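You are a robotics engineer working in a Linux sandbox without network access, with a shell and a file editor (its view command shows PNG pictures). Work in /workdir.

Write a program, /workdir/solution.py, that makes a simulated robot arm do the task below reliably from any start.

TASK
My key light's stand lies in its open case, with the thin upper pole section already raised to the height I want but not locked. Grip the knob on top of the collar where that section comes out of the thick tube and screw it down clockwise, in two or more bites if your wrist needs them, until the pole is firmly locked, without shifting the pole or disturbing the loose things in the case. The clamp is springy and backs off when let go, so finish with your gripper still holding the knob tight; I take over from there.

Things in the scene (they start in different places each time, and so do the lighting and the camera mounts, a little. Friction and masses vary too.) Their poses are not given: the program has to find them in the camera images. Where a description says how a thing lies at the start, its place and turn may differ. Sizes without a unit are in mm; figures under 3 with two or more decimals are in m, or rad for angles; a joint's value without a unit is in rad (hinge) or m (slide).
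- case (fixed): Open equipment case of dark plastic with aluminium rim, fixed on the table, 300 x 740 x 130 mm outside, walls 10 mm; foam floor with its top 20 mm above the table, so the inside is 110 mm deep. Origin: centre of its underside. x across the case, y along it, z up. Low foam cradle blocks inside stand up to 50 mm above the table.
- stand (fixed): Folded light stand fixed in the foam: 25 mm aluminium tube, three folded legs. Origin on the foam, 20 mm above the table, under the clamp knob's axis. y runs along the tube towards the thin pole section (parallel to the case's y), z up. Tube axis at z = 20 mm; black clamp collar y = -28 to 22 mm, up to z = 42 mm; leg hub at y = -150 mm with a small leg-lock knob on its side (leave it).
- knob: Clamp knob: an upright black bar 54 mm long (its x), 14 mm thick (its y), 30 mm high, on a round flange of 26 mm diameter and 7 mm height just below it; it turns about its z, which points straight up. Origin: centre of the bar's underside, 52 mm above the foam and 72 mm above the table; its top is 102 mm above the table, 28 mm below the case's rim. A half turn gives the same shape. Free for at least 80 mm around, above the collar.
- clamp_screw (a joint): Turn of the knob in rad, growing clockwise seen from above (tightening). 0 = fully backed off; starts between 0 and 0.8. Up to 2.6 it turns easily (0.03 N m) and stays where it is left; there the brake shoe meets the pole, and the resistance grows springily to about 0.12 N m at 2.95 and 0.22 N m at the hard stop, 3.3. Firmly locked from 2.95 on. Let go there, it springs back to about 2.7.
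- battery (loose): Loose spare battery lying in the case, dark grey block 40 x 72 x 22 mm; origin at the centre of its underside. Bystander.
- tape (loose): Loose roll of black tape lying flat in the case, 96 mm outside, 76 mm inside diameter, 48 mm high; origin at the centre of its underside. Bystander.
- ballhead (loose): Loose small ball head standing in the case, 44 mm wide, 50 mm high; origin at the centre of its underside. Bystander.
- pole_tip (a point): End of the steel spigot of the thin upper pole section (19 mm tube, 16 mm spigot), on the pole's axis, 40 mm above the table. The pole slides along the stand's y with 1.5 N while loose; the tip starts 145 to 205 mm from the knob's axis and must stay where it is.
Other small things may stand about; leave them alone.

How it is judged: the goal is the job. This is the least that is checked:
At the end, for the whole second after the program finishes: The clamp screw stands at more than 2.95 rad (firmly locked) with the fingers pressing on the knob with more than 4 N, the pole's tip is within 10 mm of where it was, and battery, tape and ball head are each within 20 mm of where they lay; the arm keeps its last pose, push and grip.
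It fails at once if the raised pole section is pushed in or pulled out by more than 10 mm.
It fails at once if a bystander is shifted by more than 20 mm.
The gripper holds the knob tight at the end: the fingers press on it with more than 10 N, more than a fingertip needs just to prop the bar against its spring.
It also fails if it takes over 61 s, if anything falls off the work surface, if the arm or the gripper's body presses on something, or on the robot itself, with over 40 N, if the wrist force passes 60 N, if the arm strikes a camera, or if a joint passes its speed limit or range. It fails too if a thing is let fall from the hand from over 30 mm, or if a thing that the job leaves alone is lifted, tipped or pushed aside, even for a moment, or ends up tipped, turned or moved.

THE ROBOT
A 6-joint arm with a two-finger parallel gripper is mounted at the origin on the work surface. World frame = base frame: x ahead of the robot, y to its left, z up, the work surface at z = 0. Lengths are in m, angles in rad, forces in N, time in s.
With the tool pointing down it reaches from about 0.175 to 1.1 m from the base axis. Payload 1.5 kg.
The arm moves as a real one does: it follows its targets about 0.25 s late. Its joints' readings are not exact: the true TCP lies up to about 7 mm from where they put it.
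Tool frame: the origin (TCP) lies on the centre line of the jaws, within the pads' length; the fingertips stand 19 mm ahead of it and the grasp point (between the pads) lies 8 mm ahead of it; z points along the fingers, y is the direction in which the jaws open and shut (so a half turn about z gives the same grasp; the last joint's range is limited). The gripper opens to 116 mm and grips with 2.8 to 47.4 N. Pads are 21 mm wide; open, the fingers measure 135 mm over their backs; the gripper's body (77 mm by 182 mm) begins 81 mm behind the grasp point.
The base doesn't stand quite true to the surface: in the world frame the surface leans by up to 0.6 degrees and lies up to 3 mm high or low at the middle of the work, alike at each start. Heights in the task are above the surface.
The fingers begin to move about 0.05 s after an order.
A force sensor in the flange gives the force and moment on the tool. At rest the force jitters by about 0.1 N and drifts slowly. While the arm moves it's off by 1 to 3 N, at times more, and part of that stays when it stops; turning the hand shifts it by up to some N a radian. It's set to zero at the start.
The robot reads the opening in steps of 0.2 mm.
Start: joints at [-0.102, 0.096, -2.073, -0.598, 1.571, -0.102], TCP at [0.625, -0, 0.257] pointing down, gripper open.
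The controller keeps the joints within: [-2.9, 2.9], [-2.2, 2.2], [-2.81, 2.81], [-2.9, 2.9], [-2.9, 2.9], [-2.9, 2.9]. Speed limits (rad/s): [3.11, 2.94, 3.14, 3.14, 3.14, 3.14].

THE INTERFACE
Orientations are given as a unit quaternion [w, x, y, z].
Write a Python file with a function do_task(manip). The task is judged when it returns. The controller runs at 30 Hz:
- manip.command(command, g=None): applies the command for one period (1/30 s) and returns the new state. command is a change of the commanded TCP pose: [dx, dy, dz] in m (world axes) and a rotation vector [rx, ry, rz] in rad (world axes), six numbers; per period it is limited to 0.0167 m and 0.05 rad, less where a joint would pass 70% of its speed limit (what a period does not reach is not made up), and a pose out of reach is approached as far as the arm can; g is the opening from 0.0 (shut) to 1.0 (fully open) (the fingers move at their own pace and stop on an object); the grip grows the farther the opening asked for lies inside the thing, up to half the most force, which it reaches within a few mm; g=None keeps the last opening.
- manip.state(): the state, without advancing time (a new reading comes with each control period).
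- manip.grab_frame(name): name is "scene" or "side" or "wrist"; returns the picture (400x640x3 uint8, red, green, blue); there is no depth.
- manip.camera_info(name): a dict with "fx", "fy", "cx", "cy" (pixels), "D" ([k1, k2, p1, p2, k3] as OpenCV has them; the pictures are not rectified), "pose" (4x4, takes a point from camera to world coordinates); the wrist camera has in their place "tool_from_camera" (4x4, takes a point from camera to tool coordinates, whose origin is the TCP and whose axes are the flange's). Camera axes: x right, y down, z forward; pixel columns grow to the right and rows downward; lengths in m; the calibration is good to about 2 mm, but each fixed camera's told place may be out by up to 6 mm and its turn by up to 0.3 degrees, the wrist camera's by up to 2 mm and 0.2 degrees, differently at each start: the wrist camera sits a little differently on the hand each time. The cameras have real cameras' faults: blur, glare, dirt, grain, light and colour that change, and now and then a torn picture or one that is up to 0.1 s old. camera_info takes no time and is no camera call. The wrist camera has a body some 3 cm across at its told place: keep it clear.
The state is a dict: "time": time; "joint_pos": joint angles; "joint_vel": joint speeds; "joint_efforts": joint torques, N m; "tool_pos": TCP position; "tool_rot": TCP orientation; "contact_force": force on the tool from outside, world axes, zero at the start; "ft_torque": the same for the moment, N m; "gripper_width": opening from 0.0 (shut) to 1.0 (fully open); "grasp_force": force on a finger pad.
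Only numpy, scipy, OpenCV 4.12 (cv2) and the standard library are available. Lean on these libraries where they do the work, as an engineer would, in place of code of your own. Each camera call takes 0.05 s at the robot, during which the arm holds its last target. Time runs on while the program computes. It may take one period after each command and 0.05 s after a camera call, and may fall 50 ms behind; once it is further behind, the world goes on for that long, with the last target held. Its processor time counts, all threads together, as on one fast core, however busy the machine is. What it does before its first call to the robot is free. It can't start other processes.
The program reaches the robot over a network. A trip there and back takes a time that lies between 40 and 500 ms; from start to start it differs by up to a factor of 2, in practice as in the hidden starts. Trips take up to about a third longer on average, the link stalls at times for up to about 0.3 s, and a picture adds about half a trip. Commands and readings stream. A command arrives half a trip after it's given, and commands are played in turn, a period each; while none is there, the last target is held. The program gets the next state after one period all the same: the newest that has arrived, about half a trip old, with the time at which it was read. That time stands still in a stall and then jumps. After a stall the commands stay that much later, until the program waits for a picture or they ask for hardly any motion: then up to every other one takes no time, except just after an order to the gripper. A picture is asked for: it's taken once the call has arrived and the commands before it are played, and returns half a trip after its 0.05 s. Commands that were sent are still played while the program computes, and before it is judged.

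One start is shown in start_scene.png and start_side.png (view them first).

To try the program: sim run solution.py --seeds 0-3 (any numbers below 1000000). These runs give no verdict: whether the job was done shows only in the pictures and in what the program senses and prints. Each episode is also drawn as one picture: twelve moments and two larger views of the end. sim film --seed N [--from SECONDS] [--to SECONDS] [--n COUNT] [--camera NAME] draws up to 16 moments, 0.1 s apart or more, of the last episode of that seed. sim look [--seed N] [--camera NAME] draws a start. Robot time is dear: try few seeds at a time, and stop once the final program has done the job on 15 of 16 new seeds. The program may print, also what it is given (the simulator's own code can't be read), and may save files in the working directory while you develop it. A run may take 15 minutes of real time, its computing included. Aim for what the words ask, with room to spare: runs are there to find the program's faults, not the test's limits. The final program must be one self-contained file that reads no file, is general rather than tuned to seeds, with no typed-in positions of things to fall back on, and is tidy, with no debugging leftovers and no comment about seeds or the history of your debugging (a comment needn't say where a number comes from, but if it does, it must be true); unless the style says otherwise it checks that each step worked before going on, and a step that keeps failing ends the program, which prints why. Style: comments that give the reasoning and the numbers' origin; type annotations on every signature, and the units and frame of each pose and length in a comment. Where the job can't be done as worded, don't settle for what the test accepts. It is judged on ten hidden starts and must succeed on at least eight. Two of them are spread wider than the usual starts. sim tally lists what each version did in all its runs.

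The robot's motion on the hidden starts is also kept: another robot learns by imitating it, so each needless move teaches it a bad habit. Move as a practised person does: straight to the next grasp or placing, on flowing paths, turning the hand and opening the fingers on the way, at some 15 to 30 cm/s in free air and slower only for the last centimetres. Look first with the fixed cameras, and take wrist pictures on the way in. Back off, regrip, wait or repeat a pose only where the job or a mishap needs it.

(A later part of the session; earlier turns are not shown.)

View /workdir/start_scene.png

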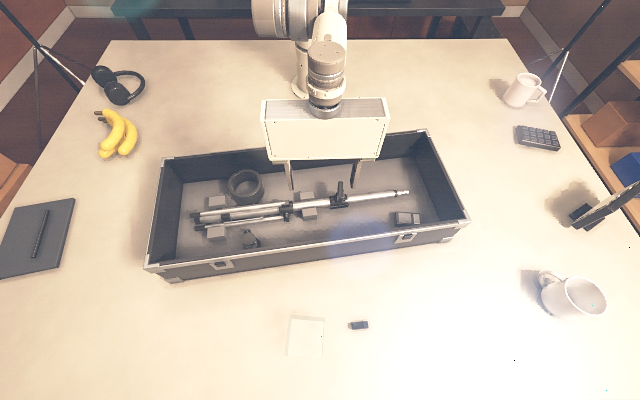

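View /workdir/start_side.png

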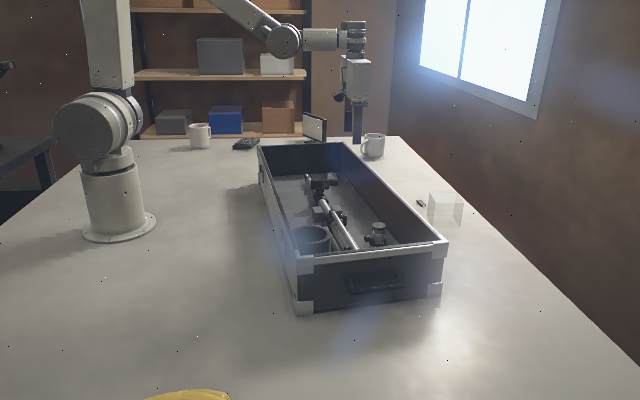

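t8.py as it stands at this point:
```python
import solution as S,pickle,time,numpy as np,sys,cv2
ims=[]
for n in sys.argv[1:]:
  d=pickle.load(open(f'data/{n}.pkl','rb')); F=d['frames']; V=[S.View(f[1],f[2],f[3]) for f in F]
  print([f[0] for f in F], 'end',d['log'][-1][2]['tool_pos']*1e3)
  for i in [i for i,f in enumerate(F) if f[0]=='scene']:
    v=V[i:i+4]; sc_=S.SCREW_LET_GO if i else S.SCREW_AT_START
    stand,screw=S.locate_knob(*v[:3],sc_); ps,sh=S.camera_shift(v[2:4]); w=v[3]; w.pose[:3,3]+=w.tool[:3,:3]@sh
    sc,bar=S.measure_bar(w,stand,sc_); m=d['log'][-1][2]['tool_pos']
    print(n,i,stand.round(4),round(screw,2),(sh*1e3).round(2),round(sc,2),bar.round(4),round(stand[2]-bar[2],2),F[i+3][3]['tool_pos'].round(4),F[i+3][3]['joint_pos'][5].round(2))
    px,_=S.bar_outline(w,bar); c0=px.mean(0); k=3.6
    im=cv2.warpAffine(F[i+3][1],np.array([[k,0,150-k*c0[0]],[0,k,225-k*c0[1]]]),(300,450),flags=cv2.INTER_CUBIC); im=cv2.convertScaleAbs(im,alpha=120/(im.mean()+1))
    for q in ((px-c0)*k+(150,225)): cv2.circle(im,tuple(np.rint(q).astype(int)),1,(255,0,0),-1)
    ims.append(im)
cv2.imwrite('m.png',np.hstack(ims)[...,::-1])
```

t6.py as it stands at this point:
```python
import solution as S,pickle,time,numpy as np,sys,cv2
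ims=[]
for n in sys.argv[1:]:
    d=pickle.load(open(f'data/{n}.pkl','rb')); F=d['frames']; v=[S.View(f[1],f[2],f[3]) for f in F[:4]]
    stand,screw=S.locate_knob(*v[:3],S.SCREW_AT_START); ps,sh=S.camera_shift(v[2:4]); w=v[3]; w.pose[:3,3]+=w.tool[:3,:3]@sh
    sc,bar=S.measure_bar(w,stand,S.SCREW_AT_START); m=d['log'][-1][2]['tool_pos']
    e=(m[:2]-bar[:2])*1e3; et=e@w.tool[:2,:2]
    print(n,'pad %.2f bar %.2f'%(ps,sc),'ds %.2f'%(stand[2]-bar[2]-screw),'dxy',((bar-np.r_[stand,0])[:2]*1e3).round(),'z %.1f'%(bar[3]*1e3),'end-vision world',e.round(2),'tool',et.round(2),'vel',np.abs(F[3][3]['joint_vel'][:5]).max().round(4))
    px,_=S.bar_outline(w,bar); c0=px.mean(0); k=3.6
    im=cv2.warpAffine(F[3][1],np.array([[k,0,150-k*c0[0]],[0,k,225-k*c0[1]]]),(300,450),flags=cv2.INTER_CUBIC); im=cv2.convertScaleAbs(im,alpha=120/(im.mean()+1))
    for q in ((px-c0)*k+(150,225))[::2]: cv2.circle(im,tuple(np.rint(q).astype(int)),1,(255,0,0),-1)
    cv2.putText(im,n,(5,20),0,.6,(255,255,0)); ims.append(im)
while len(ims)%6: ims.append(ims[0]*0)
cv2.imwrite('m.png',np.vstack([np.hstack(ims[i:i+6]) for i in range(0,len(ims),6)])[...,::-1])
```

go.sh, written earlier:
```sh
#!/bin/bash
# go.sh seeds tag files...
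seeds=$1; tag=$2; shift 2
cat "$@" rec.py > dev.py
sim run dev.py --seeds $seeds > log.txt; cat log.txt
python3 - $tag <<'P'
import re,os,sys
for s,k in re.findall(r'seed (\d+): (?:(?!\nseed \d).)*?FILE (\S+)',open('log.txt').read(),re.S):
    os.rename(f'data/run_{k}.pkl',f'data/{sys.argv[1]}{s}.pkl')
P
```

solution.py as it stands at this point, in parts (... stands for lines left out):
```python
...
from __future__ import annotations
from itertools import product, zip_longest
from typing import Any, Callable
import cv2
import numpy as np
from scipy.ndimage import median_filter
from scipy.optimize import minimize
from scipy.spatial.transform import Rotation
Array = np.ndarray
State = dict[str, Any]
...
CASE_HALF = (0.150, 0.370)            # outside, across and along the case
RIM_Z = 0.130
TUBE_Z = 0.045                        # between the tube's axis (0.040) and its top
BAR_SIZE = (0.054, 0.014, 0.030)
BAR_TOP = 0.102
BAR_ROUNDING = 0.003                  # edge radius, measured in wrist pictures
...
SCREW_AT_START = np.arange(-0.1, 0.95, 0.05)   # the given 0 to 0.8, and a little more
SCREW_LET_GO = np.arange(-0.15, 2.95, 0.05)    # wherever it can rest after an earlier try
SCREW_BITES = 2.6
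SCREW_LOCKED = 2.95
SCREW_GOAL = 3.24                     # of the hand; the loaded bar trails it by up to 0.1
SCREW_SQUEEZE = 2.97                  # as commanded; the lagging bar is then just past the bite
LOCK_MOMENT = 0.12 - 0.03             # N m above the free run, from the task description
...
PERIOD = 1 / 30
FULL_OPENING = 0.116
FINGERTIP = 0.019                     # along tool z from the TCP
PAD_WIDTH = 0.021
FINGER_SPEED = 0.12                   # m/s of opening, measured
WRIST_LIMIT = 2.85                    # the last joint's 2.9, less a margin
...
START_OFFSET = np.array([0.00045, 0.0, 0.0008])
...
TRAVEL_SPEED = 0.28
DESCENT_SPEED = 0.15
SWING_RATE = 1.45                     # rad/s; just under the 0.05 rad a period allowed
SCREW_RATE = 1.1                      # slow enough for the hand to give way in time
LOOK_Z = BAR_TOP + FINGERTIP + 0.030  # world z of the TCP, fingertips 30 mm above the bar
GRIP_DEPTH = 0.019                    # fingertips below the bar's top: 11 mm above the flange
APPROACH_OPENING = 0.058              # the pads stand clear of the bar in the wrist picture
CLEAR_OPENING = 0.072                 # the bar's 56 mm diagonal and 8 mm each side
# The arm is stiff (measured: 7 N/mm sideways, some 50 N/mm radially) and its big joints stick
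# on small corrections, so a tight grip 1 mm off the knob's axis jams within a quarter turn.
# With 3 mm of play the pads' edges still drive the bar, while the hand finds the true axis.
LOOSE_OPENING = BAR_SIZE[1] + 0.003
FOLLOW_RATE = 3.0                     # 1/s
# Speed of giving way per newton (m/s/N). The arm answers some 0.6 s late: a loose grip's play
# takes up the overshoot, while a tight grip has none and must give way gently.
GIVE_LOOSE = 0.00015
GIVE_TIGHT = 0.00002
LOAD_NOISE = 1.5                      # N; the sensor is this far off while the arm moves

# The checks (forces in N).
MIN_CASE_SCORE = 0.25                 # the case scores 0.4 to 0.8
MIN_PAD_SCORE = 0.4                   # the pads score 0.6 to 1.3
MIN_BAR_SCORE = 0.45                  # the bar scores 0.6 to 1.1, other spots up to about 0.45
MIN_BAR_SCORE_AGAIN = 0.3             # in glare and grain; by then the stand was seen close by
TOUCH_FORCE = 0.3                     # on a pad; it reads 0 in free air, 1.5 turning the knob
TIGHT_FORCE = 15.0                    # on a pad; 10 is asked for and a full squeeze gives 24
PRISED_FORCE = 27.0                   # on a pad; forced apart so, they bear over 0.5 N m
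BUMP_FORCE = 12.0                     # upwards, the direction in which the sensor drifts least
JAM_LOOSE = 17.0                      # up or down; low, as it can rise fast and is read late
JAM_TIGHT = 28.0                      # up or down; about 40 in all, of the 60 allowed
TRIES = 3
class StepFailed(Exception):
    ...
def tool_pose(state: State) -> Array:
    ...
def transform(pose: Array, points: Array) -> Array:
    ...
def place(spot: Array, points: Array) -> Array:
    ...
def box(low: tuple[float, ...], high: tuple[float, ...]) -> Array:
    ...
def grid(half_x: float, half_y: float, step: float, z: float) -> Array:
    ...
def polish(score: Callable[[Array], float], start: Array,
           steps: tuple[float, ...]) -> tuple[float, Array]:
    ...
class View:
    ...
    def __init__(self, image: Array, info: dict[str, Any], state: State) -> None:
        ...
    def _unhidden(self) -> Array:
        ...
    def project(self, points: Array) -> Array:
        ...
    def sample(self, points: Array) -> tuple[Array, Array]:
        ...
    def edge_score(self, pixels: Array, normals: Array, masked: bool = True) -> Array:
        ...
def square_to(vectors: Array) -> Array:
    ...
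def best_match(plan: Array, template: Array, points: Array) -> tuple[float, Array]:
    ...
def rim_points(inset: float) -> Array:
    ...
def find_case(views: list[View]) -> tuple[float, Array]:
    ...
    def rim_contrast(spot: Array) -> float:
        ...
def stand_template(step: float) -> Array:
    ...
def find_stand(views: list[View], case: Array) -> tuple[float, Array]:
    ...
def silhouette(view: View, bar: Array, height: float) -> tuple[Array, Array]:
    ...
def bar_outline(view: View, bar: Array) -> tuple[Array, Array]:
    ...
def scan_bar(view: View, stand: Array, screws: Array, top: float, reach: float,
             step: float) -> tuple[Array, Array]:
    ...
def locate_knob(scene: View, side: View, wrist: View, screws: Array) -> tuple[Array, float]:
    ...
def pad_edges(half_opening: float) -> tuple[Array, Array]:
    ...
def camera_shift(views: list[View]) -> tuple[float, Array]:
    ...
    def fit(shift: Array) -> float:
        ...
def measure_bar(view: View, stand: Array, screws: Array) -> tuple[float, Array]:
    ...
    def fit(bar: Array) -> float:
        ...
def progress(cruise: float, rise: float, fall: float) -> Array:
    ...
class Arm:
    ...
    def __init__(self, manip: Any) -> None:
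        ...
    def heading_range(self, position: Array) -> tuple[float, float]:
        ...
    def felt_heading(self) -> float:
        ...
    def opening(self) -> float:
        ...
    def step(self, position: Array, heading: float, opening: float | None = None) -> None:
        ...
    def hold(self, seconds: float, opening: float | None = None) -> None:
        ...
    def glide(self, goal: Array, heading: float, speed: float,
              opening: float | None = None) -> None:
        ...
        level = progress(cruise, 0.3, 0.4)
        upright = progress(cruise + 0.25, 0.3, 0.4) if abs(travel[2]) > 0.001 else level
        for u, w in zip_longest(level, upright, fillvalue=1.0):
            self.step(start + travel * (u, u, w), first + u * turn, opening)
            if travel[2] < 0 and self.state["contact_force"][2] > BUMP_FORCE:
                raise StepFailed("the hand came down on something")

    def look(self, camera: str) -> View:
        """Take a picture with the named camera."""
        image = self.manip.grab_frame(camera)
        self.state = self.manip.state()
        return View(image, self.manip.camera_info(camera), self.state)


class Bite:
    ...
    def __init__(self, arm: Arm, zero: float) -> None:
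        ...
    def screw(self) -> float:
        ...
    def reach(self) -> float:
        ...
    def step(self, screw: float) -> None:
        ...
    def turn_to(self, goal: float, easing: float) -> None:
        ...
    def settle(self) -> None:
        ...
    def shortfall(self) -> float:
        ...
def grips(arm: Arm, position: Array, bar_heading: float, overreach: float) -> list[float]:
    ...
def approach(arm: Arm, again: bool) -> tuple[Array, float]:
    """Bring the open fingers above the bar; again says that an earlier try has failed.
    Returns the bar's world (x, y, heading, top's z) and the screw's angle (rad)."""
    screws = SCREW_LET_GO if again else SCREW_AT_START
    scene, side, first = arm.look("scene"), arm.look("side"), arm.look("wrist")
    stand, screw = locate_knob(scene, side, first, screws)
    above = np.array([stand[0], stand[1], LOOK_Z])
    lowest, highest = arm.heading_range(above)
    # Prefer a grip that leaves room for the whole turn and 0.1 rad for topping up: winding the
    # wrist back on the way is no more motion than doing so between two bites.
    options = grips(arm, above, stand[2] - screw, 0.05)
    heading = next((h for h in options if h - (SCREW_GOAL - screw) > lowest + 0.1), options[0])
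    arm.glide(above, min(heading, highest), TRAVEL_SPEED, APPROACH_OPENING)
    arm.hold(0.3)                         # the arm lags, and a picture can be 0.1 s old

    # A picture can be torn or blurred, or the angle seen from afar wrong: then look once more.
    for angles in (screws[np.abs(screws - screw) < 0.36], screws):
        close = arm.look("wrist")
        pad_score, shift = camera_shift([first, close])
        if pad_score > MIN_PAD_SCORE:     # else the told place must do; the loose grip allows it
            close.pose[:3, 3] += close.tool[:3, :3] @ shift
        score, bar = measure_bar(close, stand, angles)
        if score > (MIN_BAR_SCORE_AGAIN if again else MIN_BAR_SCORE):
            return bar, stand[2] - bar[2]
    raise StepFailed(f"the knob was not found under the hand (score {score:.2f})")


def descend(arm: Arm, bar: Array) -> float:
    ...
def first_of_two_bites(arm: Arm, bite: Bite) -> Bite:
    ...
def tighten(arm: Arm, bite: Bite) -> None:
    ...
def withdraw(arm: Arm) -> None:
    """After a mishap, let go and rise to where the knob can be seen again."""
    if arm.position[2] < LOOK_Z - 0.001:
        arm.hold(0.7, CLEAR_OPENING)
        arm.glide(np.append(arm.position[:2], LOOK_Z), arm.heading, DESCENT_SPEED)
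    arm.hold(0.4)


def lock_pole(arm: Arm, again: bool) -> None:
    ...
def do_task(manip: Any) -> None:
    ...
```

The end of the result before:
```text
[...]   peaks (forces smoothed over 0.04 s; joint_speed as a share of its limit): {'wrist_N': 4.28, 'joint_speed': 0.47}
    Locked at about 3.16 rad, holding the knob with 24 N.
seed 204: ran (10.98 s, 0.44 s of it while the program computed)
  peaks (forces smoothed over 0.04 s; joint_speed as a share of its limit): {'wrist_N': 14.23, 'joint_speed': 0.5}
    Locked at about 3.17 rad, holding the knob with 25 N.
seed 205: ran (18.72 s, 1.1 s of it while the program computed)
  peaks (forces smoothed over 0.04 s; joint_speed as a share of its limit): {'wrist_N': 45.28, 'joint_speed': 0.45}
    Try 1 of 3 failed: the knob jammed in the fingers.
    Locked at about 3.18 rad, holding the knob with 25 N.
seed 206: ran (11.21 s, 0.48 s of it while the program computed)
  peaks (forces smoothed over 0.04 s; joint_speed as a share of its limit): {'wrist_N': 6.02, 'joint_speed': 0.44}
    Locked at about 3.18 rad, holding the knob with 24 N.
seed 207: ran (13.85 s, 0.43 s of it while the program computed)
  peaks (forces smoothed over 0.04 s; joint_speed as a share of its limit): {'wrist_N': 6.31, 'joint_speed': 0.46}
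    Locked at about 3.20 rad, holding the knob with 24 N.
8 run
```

```bash
cd /workdir; ./go.sh 205 k solution.py | grep -v "FILE\|drawn\|printed\|run$"; python3 plot.py k205; mv m.png p.png; python3 t8.py k205; python3 -c "
import cv2,numpy as np,pickle
a=cv2.imread('m.png');p=cv2.imread('p.png');f=pickle.load(open('data/k205.pkl','rb'))['frames'][3][1][...,::-1]
a=cv2.resize(a,None,fx=2,fy=2,interpolation=cv2.INTER_CUBIC)
im=np.zeros((1070,1900,3),np.uint8); im[:170,:p.shape[1]]=p; im[170:,:a.shape[1]]=a; im[170:570,1240:1880]=f; cv2.imwrite('m.png',im)"
```

View /workdir/m.png

```text
seed 205: ran (18.8 s, 1.14 s of it while the program computed)
  peaks (forces smoothed over 0.04 s; joint_speed as a share of its limit): {'wrist_N': 45.41, 'joint_speed': 0.45}
    Try 1 of 3 failed: the knob jammed in the fingers.
    Locked at about 3.17 rad, holding the knob with 25 N.
['scene', 'side', 'wrist', 'wrist', 'scene', 'side', 'wrist', 'wrist'] end [670.4708912   53.36742408  93.56296916]
k205 0 [ 0.6697  0.0535 -0.0161] 0.35 [-0.95 -0.92  2.65] 0.95 [ 0.6738  0.0548 -0.3488  0.0916] 0.33 [0.669  0.0529 0.1515] -2.79
k205 4 [ 0.6698  0.053  -0.0164] 1.4 [-1.32 -0.97  2.94] 0.75 [ 0.6705  0.0525 -1.2844  0.0936] 1.27 [0.6695 0.0533 0.1507] -1.74
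```

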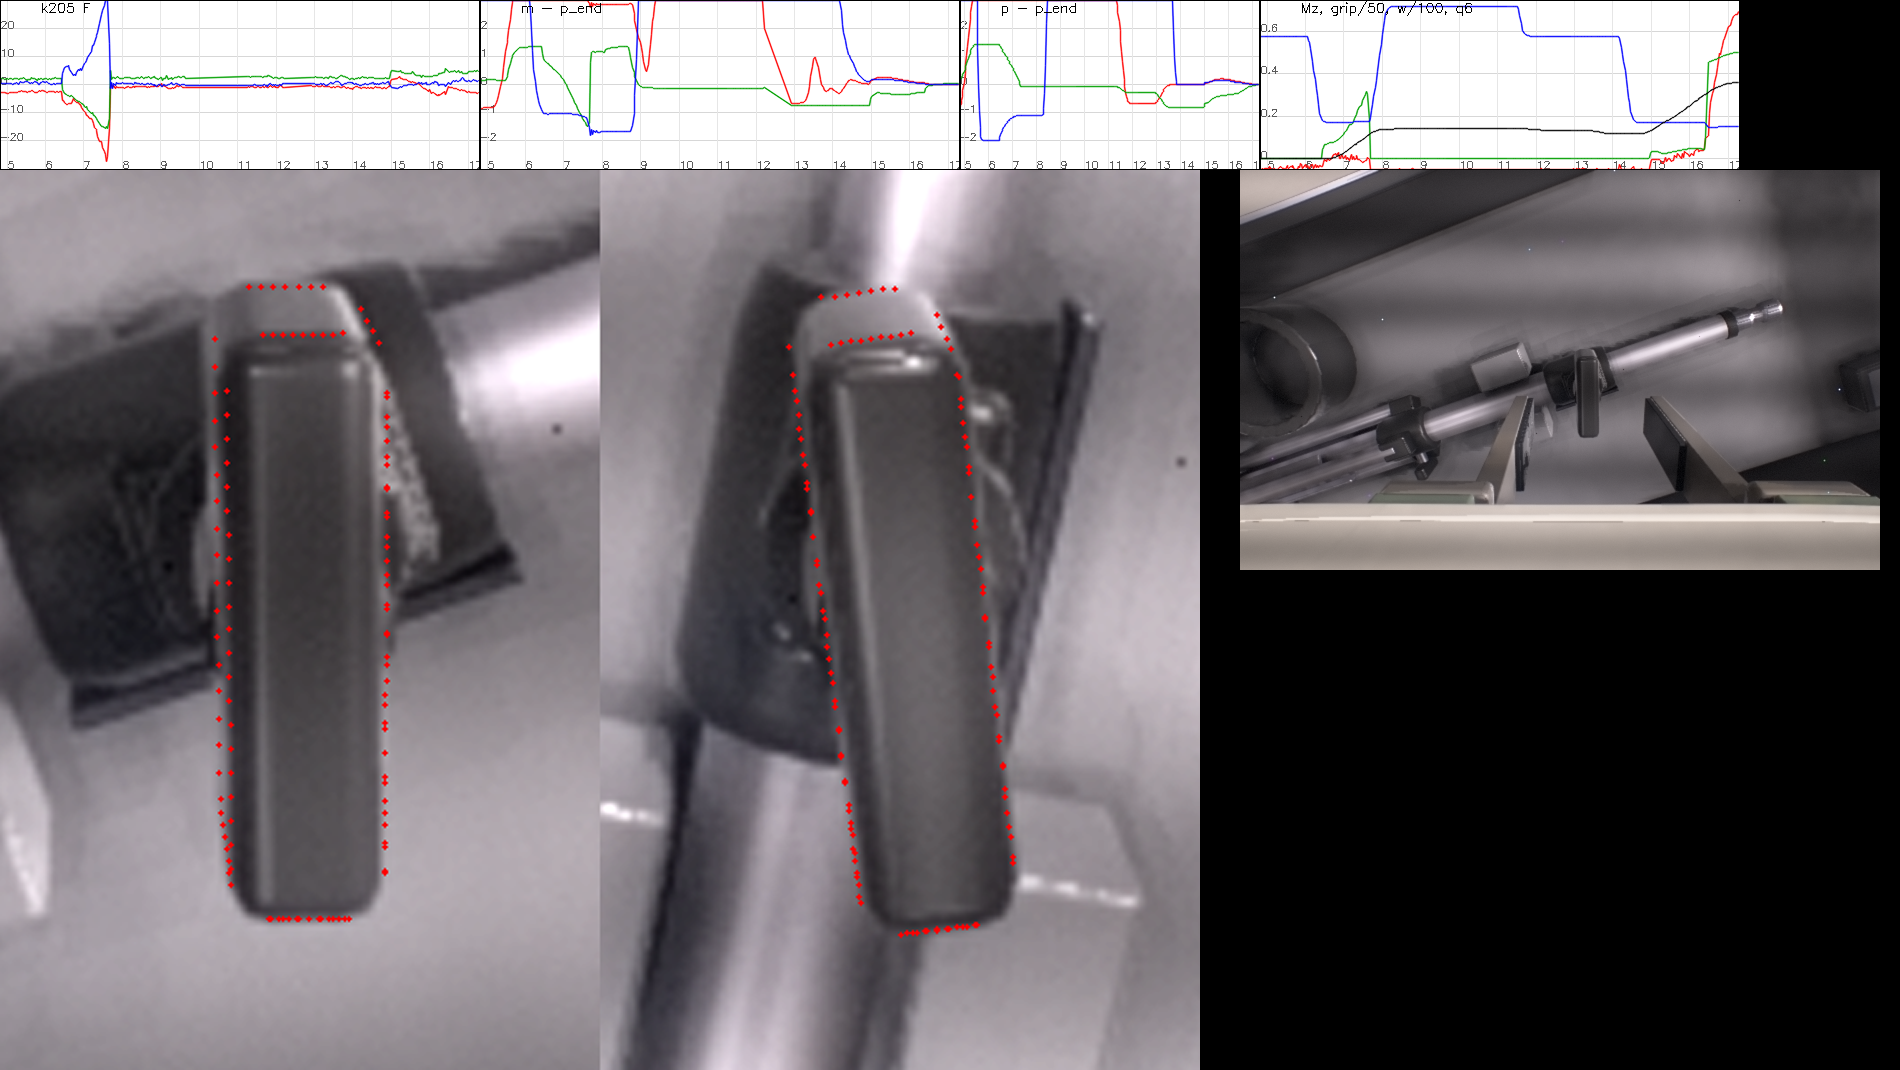

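```bash
cd /workdir; python3 - <<'E'
import pickle,numpy as np,solution as S
np.set_printoptions(precision=2,suppress=True,linewidth=220,floatmode='fixed')
d=pickle.load(open('data/k205.pkl','rb')); f=d['frames'][3]; k=f[4]; L=d['log']
P=d['frames'][0][3]['tool_pos']+S.START_OFFSET+np.cumsum([c[:3] for c,_,_ in L],0)
def pr(tag,s,p): T=S.tool_pose(s); print(tag,'%.3f'%s['time'],p*1e3,(s['tool_pos']-p)*1e3,'tilt',T[:2,2]*1e3,'v',s['joint_vel']*1e3,'F',s['contact_force'],s['grasp_force'])
for i in range(k-10,k,2): pr(i,L[i][2],P[i])
pr('pic',f[3],P[k-1])
for i in range(k,k+95,4): pr(i,L[i][2],P[i])
F=d['frames']; V=[S.View(f[1],f[2],f[3]) for f in F]
for i in (2,3,6,7):
    ps,sh=S.camera_shift([V[i]]); print(i,ps,sh*1e3)
for i,sc in ((2,S.SCREW_AT_START),(3,S.SCREW_AT_START),(6,S.SCREW_LET_GO),(7,S.SCREW_LET_GO)):
    w=V[i]; w.pose[:3,3]+=w.tool[:3,:3]@np.array([-1.1,-.95,2.8])*1e-3; print(i,np.arctan2(w.tool[1,0],w.tool[0,0]),S.measure_bar(w,np.array([.6697,.0535,-.016]),sc)[1]*1e3)
E
```

```text
75 3.808 [669.71  53.53 151.00] [-7.82 -8.24 22.19] tilt [-5.16  0.16] v [   39.81   120.66    30.21   -89.38    -0.21 -1270.78] F [-2.13  2.76  1.26] 0.0
77 3.883 [669.71  53.53 151.00] [-6.28 -6.43 18.55] tilt [-5.11  0.14] v [   33.72   115.17    23.84   -90.09     0.52 -1077.62] F [-2.72  2.57  0.48] 0.0
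79 3.950 [669.71  53.53 151.00] [-5.14 -5.10 15.32] tilt [-5.07  0.14] v [  26.73  108.13   15.56  -91.90    0.09 -852.03] F [-2.69  2.05 -0.22] 0.0
81 4.017 [669.71  53.53 151.00] [-4.29 -4.08 12.10] tilt [-5.07  0.12] v [  18.97   99.91    4.79  -92.74   -1.09 -619.95] F [-2.45  1.56  0.36] 0.0
83 4.083 [669.71  53.53 151.00] [-3.73 -3.39  8.98] tilt [-5.21  0.12] v [  12.31   88.07    0.51  -85.94   -0.43 -423.37] F [-2.59  1.65  0.49] 0.0
pic 4.492 [669.71  53.53 151.00] [-0.70 -0.64  0.52] tilt [-1.21  0.03] v [  5.62  10.98  11.70 -18.64  -0.60 -25.88] F [-3.08  2.56  0.35] 0.0
85 4.817 [669.72  53.53 150.98] [-0.07 -0.05  0.17] tilt [-0.05  0.01] v [ 0.80  1.75 -0.27 -0.20  0.91 -1.65] F [-2.76  2.08  0.66] 0.0
89 4.908 [670.07  53.63 147.71] [-0.41 -0.15  3.36] tilt [-0.06  0.01] v [-0.23  1.07 -0.41 -2.50 -0.23 -1.75] F [-2.95  2.01  0.32] 0.0
93 5.067 [671.19  53.97 137.30] [-1.53 -0.48 13.71] tilt [-0.07  0.01] v [ 0.86  0.41 -1.40 -1.12  1.11 -0.56] F [-2.77  1.99  0.25] 0.0
97 5.217 [672.49  54.36 125.11] [-2.70 -0.87 25.70] tilt [0.27 0.00] v [  0.12  13.54  -0.19 -22.49  -1.28  -4.29] F [-2.73  2.21  0.46] 0.0
101 5.358 [673.46  54.65 112.92] [-3.03 -1.17 35.72] tilt [ 1.33 -0.01] v [ -0.14  62.41  -0.48 -72.39   0.66 -14.27] F [-2.53  2.24  0.93] 0.0
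105 5.492 [673.80  54.75 101.18] [-2.13 -1.29 41.01] tilt [ 2.17 -0.04] v [   2.50  131.03    0.11 -132.70   -1.26  -25.62] F [-2.60  1.86  1.06] 0.0
109 5.608 [673.81  54.75  93.58] [-1.00 -0.68 39.77] tilt [ 1.81 -0.02] v [   8.08  163.20   -0.81 -157.24    1.28  -30.48] F [-2.35  1.82  0.45] 0.0
113 5.708 [673.81  54.75  91.61] [ 0.03 -0.30 33.32] tilt [ 1.76 -0.01] v [   4.09  169.40    0.20 -173.25   -0.59  -26.02] F [-2.90  2.00  0.93] 0.0
117 5.883 [673.81  54.75  91.60] [ 1.77 -0.10 18.85] tilt [ 2.80 -0.03] v [   0.19  154.15    0.37 -159.47   -0.69  -12.50] F [-2.41  2.27  0.65] 0.0
121 6.025 [673.81  54.75  91.60] [ 2.49 -0.10  9.59] tilt [ 3.28 -0.04] v [   0.09   97.64  -15.20 -104.27    0.33   -5.60] F [-2.84  2.27  0.91] 0.0
125 6.133 [673.81  54.75  91.60] [ 1.37 -0.09  4.59] tilt [ 1.42 -0.01] v [  0.03  48.49 -24.26 -54.97   0.65  -2.95] F [-2.65  1.64  0.14] 0.0
129 6.283 [673.81  54.75  91.60] [ 0.49 -0.07  1.75] tilt [0.73 0.00] v [  0.28  13.26  -5.89 -23.43   0.11  -1.26] F [-2.58  2.16  0.24] 0.0
133 6.417 [673.81  54.75  91.60] [ 0.44 -0.07  1.10] tilt [ 1.06 -0.00] v [-0.25  6.53 -2.45 -9.36 -0.30 -0.33] F [-2.52  2.25  0.27] 0.0
137 6.550 [673.86  54.62  91.86] [ 0.25 -0.51  0.67] tilt [ 0.81 -2.34] v [-0.29 -0.81 -0.95 -0.08 -2.99 -0.38] F [-7.00 -3.60  6.50] 3.414781093597412
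141 6.667 [673.88  54.42  92.09] [ 0.29 -0.47  0.46] tilt [ 1.10 -2.95] v [ -0.74   1.28   0.19   0.42  -8.36 233.93] F [-6.57 -3.93  4.31] 3.8102129101753235
145 6.817 [673.95  54.23  92.25] [ 0.22 -0.45  0.30] tilt [ 1.10 -3.69] v [ -0.13  -0.23  -0.83  -0.81  -6.30 630.47] F [-6.26 -5.53  4.30] 4.315808415412903
149 6.933 [673.97  54.04  92.36] [ 0.19 -0.45  0.19] tilt [ 1.06 -4.50] v [ -0.43   0.07   0.47   0.14  -8.58 860.86] F [-8.24 -6.84  5.08] 5.205486863851547
153 7.058 [673.94  53.84  92.43] [ 0.19 -0.52  0.13] tilt [ 1.00 -5.66] v [  0.48   0.09   0.39  -0.14 -12.45 990.94] F [-11.11  -7.87   8.54] 6.658906191587448
157 7.225 [673.85  53.58  92.47] [ 0.18 -0.72  0.05] tilt [ 0.91 -7.59] v [  -0.98   -0.13    0.16    1.77  -14.06 1059.42] F [-12.95 -10.01  13.85] 8.356365859508514
161 7.325 [673.67  53.27  92.49] [ 0.30 -0.70  0.02] tilt [ 0.78 -8.81] v [   0.20    0.25   -1.25    0.49  -12.40 1075.31] F [-16.44 -12.00  17.43] 10.491448938846588
165 7.492 [673.67  53.27  92.49] [ 0.12 -1.15 -0.04] tilt [  0.53 -10.76] v [   0.85   -0.13   -2.25    1.64  -12.61 1084.36] F [-22.44 -15.03  26.19] 13.723279237747192
169 7.625 [673.67  53.27  92.49] [-0.13 -1.43 -0.20] tilt [  0.10 -11.99] v [   0.43    9.94   -8.86    4.63   14.50 1088.47] F [-25.59 -15.56  29.30] 15.16220211982727
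173 7.750 [673.67  53.27  92.49] [-0.41  1.23 -0.67] tilt [-0.41 -0.93] v [ -4.19   1.51   2.24   0.36  -4.18 728.85] F [-1.19  2.57 -1.33] 0.0
177 7.842 [673.67  53.27  92.49] [-0.32  1.22 -0.56] tilt [-0.16 -0.94] v [ -1.07   1.05   0.34   1.62   0.63 439.03] F [-0.57  2.46  0.84] 0.0
2 1.142688512802124 [-1.06 -0.97  2.76]
3 1.1126168966293335 [-0.85 -0.91  2.79]
6 1.158392310142517 [-1.22 -0.98  2.75]
7 1.1131681203842163 [-1.46 -0.95  3.20]
2 4.879286488861225e-06 [ 670.49   52.49 -352.09   93.65]
3 2.771192431957345 [ 673.85   54.65 -351.70   91.78]
6 1.6661456860967137 [  670.66    52.75 -1292.48    94.22]
7 1.7248182223094446 [  670.48    53.44 -1271.91    95.20]
```

```bash
cd /workdir; python3 - <<'E'
s=open('solution.py').read()
def rep(a,b):
    global s
    assert s.count(a)==1,(a,s.count(a)); s=s.replace(a,b)
rep("    arm.hold(0.3)                         # the arm lags, and a picture can be 0.1 s old\n","    arm.arrive()\n")
rep("    arm.hold(0.4)\n","    arm.arrive()\n")
rep('''    def look(self''','''    def arrive(self) -> None:
        """Wait, for 1.5 s at most, until the TCP reads within 2 mm of its target.

        A picture can be 0.1 s older than the reading that comes with it, so it is only exact
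        with the arm all but still. A fixed wait will not do, as the link's delay varies.
        """
        for _ in range(45):
            if np.linalg.norm(self.state["tool_pos"] - self.position) < 0.002:
                return
            self.step(self.position, self.heading)

    def look(self''')
rep("GIVE_LOOSE = 0.00015","GIVE_LOOSE = 0.00025")
open('solution.py','w').write(s)
E
./go.sh 205 l solution.py | grep -v "FILE\|drawn\|printed\|run$"; python3 t6.py l205; cat > ov.py <<E
_mb=measure_bar; _n=[0]
def measure_bar(*a):
    s,b=_mb(*a); _n[0]+=1
    return s,b+((ERR,0.001,0,0) if _n[0]==1 else 0)
E
(echo ERR=0.003; cat ov.py) > ov1.py; (echo ERR=-0.003; cat ov.py) > ov2.py; ./go.sh 205 m solution.py ov1.py | grep -v "FILE\|drawn\|printed\|run$"; ./go.sh 18,19 m solution.py ov2.py | grep -v "FILE\|drawn\|printed\|run$"; python3 t6.py m205 m18 m19; python3 plot.py l205 m205 m18 m19
```

View /workdir/m.png

```text
seed 205: ran (11.92 s, 0.59 s of it while the program computed)
  peaks (forces smoothed over 0.04 s; joint_speed as a share of its limit): {'wrist_N': 7.02, 'joint_speed': 0.45}
    Locked at about 3.17 rad, holding the knob with 25 N.
l205 pad 1.11 bar 0.99 ds -0.05 dxy [1. 0.] z 94.8 end-vision world [ 0.14 -0.11] tool [-0.17 -0.05] vel 0.0023
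seed 205: ran (19.23 s, 1.09 s of it while the program computed)
  peaks (forces smoothed over 0.04 s; joint_speed as a share of its limit): {'wrist_N': 47.85, 'joint_speed': 0.45}
    Try 1 of 3 failed: the knob jammed in the fingers.
    Locked at about 3.17 rad, holding the knob with 25 N.
seed 18: ran (11.07 s, 0.46 s of it while the program computed)
  peaks (forces smoothed over 0.04 s; joint_speed as a share of its limit): {'wrist_N': 25.68, 'joint_speed': 0.43}
    Locked at about 3.20 rad, holding the knob with 25 N.
seed 19: ran (19.82 s, 1.19 s of it while the program computed)
  peaks (forces smoothed over 0.04 s; joint_speed as a share of its limit): {'wrist_N': 34.82, 'joint_speed': 0.46}
    Try 1 of 3 failed: the knob jammed in the fingers.
    Locked at about 3.18 rad, holding the knob with 25 N.
m205 pad 1.11 bar 0.99 ds -0.05 dxy [1. 0.] z 94.8 end-vision world [-0.25 -0.32] tool [ 0.12 -0.39] vel 0.0023
m18 pad 0.79 bar 0.75 ds 0.01 dxy [-1. -3.] z 95.5 end-vision world [-1.62  0.4 ] tool [ 1.52 -0.69] vel 0.0017
m19 pad 1.24 bar 0.90 ds -0.02 dxy [ 3. -9.] z 95.1 end-vision world [1.43 0.18] tool [ 1.44 -0.07] vel 0.0051
```

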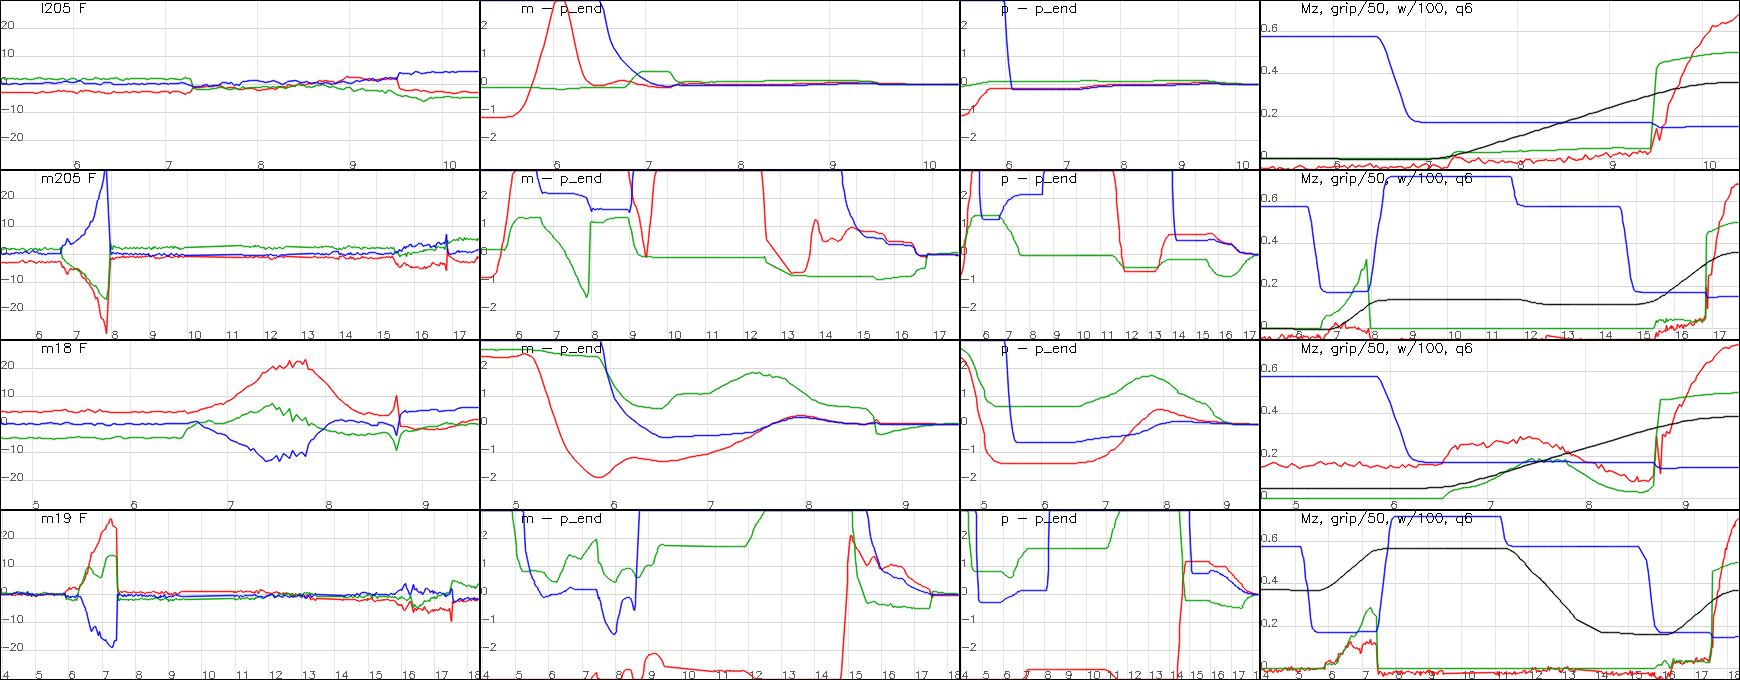

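```bash
cd /workdir; sim run solution.py --seeds 300-307 | grep -v "printed\|drawn"
```

```text
seed 300: ran (10.72 s, 0.48 s of it while the program computed)
  peaks (forces smoothed over 0.04 s; joint_speed as a share of its limit): {'wrist_N': 7.77, 'joint_speed': 0.46}
    Locked at about 3.19 rad, holding the knob with 24 N.
seed 301: ran (14.14 s, 0.46 s of it while the program computed)
  peaks (forces smoothed over 0.04 s; joint_speed as a share of its limit): {'wrist_N': 6.03, 'joint_speed': 0.46}
    Locked at about 3.15 rad, holding the knob with 25 N.
seed 302: ran (9.55 s, 0.45 s of it while the program computed)
  peaks (forces smoothed over 0.04 s; joint_speed as a share of its limit): {'wrist_N': 9.05, 'joint_speed': 0.35}
    Locked at about 3.20 rad, holding the knob with 24 N.
seed 303: ran (10.57 s, 0.46 s of it while the program computed)
  peaks (forces smoothed over 0.04 s; joint_speed as a share of its limit): {'wrist_N': 6.1, 'joint_speed': 0.46}
    Locked at about 3.14 rad, holding the knob with 25 N.
seed 304: ran (11.18 s, 0.43 s of it while the program computed)
  peaks (forces smoothed over 0.04 s; joint_speed as a share of its limit): {'wrist_N': 4.77, 'joint_speed': 0.44}
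    Locked at about 3.19 rad, holding the knob with 25 N.
seed 305: ran (11.95 s, 0.39 s of it while the program computed)
  peaks (forces smoothed over 0.04 s; joint_speed as a share of its limit): {'wrist_N': 5.36, 'joint_speed': 0.45}
    Locked at about 3.19 rad, holding the knob with 24 N.
seed 306: ran (10.67 s, 0.46 s of it while the program computed)
  peaks (forces smoothed over 0.04 s; joint_speed as a share of its limit): {'wrist_N': 4.58, 'joint_speed': 0.45}
    Locked at about 3.17 rad, holding the knob with 25 N.
seed 307: ran (11.62 s, 0.5 s of it while the program computed)
  peaks (forces smoothed over 0.04 s; joint_speed as a share of its limit): {'wrist_N': 7.38, 'joint_speed': 0.5}
    Locked at about 3.16 rad, holding the knob with 25 N.
8 run
```

```bash
cd /workdir; sim run solution.py --seeds 308-315 | grep -v "printed\|drawn"; python3 - <<'E'
import cv2,glob,numpy as np
T=[]
for s in range(300,316):
    im=cv2.imread(glob.glob(f'pics/film_*_{s}.png')[0])
    a=im[:225,:300].astype(np.uint8); b=im[450:675,900:1200]; w=cv2.resize(im[675:,:600],(300,225),interpolation=cv2.INTER_AREA)
    c=lambda x:cv2.resize(x[50:200,40:280],(360,225),interpolation=cv2.INTER_CUBIC)
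    t=np.hstack([c(a),c(b),w]); cv2.putText(t,str(s),(3,18),0,.6,(0,255,255),2); T.append(t)
cv2.imwrite('m.png',np.vstack([np.hstack(T[i:i+2]) for i in range(0,16,2)]))
E
sim tally solution.py
```

View /workdir/m.png

```text
seed 308: ran (11.27 s, 0.47 s of it while the program computed)
  peaks (forces smoothed over 0.04 s; joint_speed as a share of its limit): {'wrist_N': 7.99, 'joint_speed': 0.46}
    Locked at about 3.17 rad, holding the knob with 25 N.
seed 309: ran (9.68 s, 0.49 s of it while the program computed)
  peaks (forces smoothed over 0.04 s; joint_speed as a share of its limit): {'wrist_N': 12.09, 'joint_speed': 0.35}
    Locked at about 3.21 rad, holding the knob with 24 N.
seed 310: ran (10.35 s, 0.47 s of it while the program computed)
  peaks (forces smoothed over 0.04 s; joint_speed as a share of its limit): {'wrist_N': 5.84, 'joint_speed': 0.35}
    Locked at about 3.18 rad, holding the knob with 24 N.
seed 311: ran (10.9 s, 0.45 s of it while the program computed)
  peaks (forces smoothed over 0.04 s; joint_speed as a share of its limit): {'wrist_N': 6.27, 'joint_speed': 0.47}
    Locked at about 3.15 rad, holding the knob with 25 N.
seed 312: ran (18.69 s, 1.4 s of it while the program computed)
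  peaks (forces smoothed over 0.04 s; joint_speed as a share of its limit): {'wrist_N': 20.52, 'joint_speed': 0.46}
    Try 1 of 3 failed: the knob was not found under the hand (score 0.10).
    Locked at about 3.21 rad, holding the knob with 24 N.
seed 313: ran (10.7 s, 0.42 s of it while the program computed)
  peaks (forces smoothed over 0.04 s; joint_speed as a share of its limit): {'wrist_N': 5.09, 'joint_speed': 0.43}
    Locked at about 3.19 rad, holding the knob with 24 N.
seed 314: ran (10.79 s, 0.47 s of it while the program computed)
  peaks (forces smoothed over 0.04 s; joint_speed as a share of its limit): {'wrist_N': 4.78, 'joint_speed': 0.47}
    Locked at about 3.16 rad, holding the knob with 25 N.
seed 315: ran (9.82 s, 0.46 s of it while the program computed)
  peaks (forces smoothed over 0.04 s; joint_speed as a share of its limit): {'wrist_N': 6.27, 'joint_speed': 0.35}
    Locked at about 3.17 rad, holding the knob with 25 N.
8 run
versions 1-10: 35 runs
version 11, dev.py: 1 runs, on seeds 16; peak wrist force 36 N, highest fall 0 mm, largest shift of a thing to be left alone 0 mm
version 12, dev.py: 1 runs, on seeds 17; peak wrist force 27 N, highest fall 0 mm, largest shift of a thing to be left alone 0 mm
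version 13, dev.py: 2 runs, on seeds 18-19; peak wrist force 60 N, highest fall 0 mm, largest shift of a thing to be left alone 0 mm
version 14, dev.py: 2 runs, on seeds 18-19; peak wrist force 48 N, highest fall 0 mm, largest shift of a thing to be left alone 0 mm
version 15, solution.py: 8 runs, on seeds 100-107; peak wrist force 14 N, highest fall 0 mm, largest shift of a thing to be left alone 0 mm
version 16, dev.py: 1 runs, on seeds 102; peak wrist force 10 N, highest fall 0 mm, largest shift of a thing to be left alone 0 mm
version 17, solution.py: 8 runs, on seeds 200-207; peak wrist force 45 N, highest fall 0 mm, largest shift of a thing to be left alone 0 mm
version 18, dev.py: 1 runs, on seeds 205; peak wrist force 45 N, highest fall 0 mm, largest shift of a thing to be left alone 0 mm
version 19, dev.py: 1 runs, on seeds 205; peak wrist force 7 N, highest fall 0 mm, largest shift of a thing to be left alone 0 mm
version 20, dev.py: 1 runs, on seeds 205; peak wrist force 48 N, highest fall 0 mm, largest shift of a thing to be left alone 0 mm
version 21, dev.py: 2 runs, on seeds 18-19; peak wrist force 35 N, highest fall 0 mm, largest shift of a thing to be left alone 0 mm
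version 22, solution.py as it stands: 16 runs, on seeds 300-315; peak wrist force 20 N, highest fall 0 mm, largest shift of a thing to be left alone 0 mm
```

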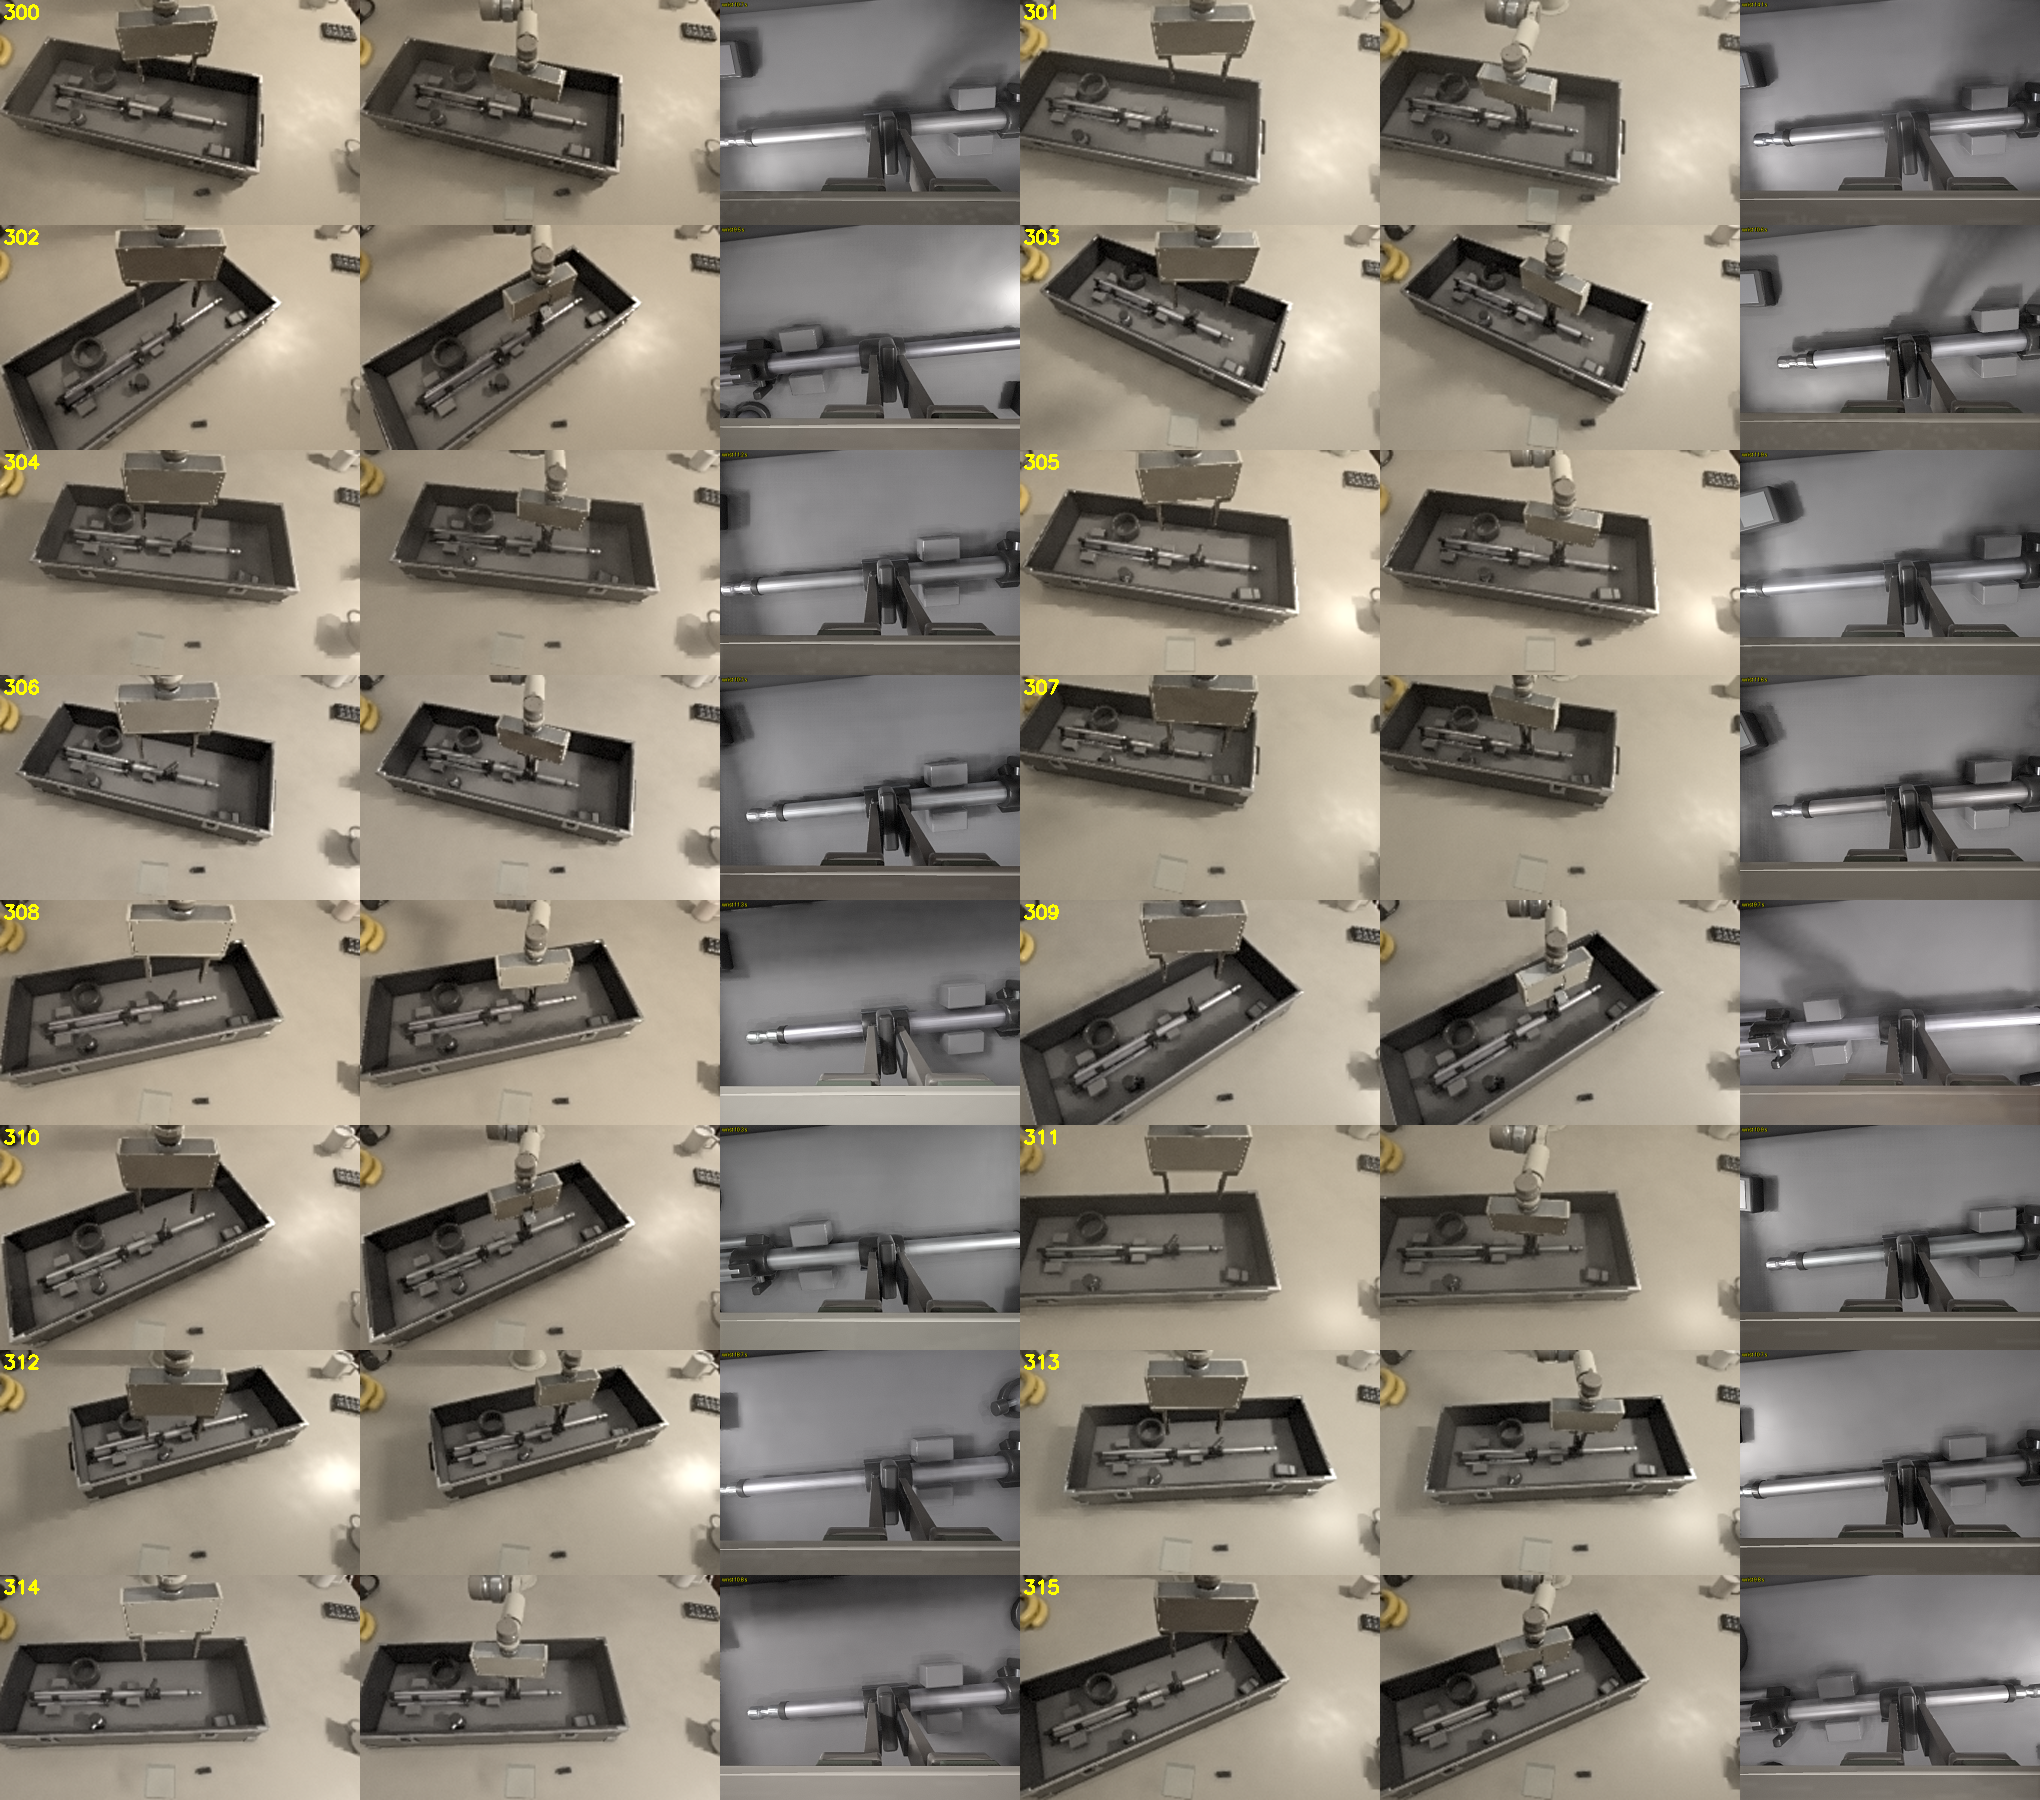

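```bash
cd /workdir; p=$(sim film --seed 312 --from 1 --to 17.5 --n 16 --camera scene | awk '{print $NF}' | tail -1); cp $p m.png; python3 - <<'E'
import ast
t=ast.parse(open('solution.py').read())
for f in ast.walk(t):
    if isinstance(f,ast.FunctionDef):
        assert f.returns is not None and all(a.annotation or a.arg=='self' for a in f.args.args),f.name
src=open('solution.py').read()
print([n.targets[0].id for n in t.body if isinstance(n,ast.Assign) and src.count(n.targets[0].id)<2], len(src.splitlines()), 'seed' in src.lower())
E
```

View /workdir/m.png

```text
[] 662 False
```

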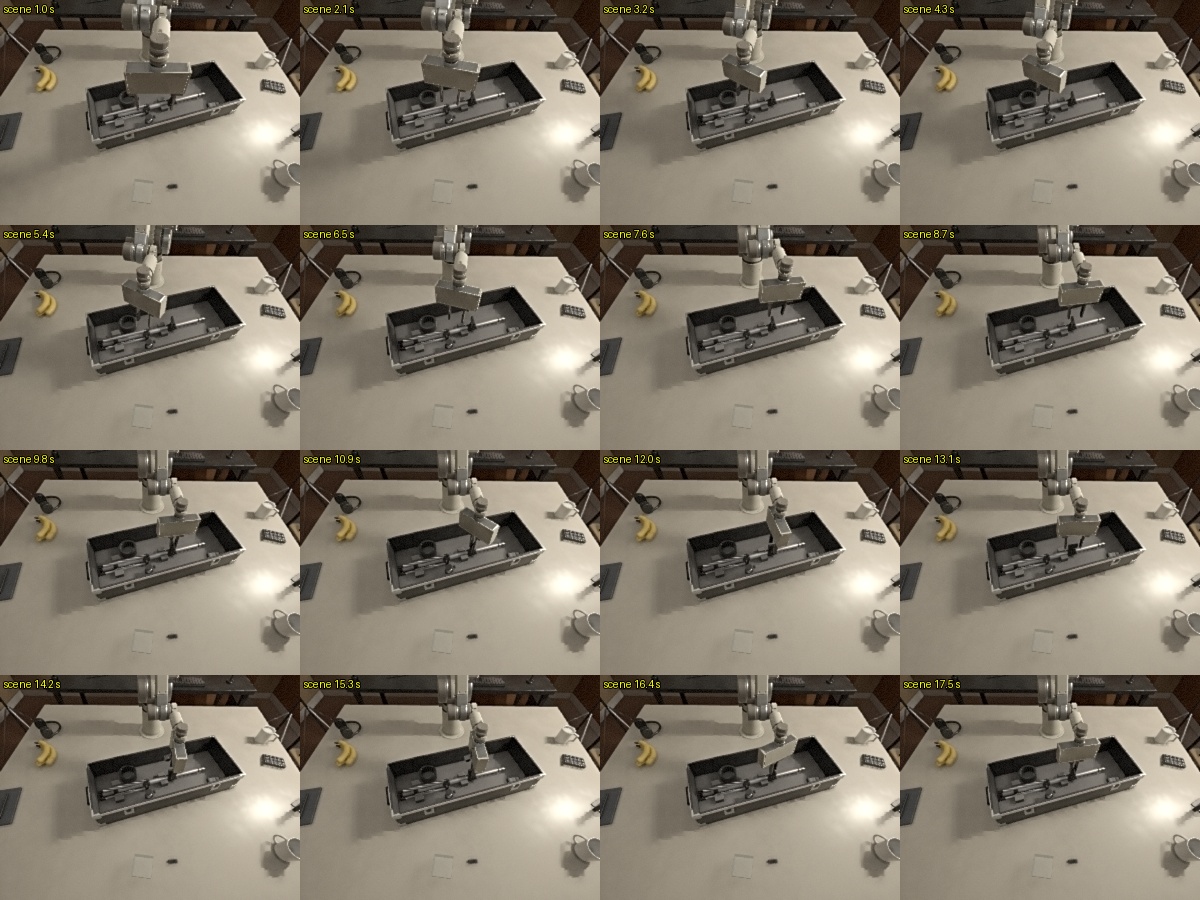

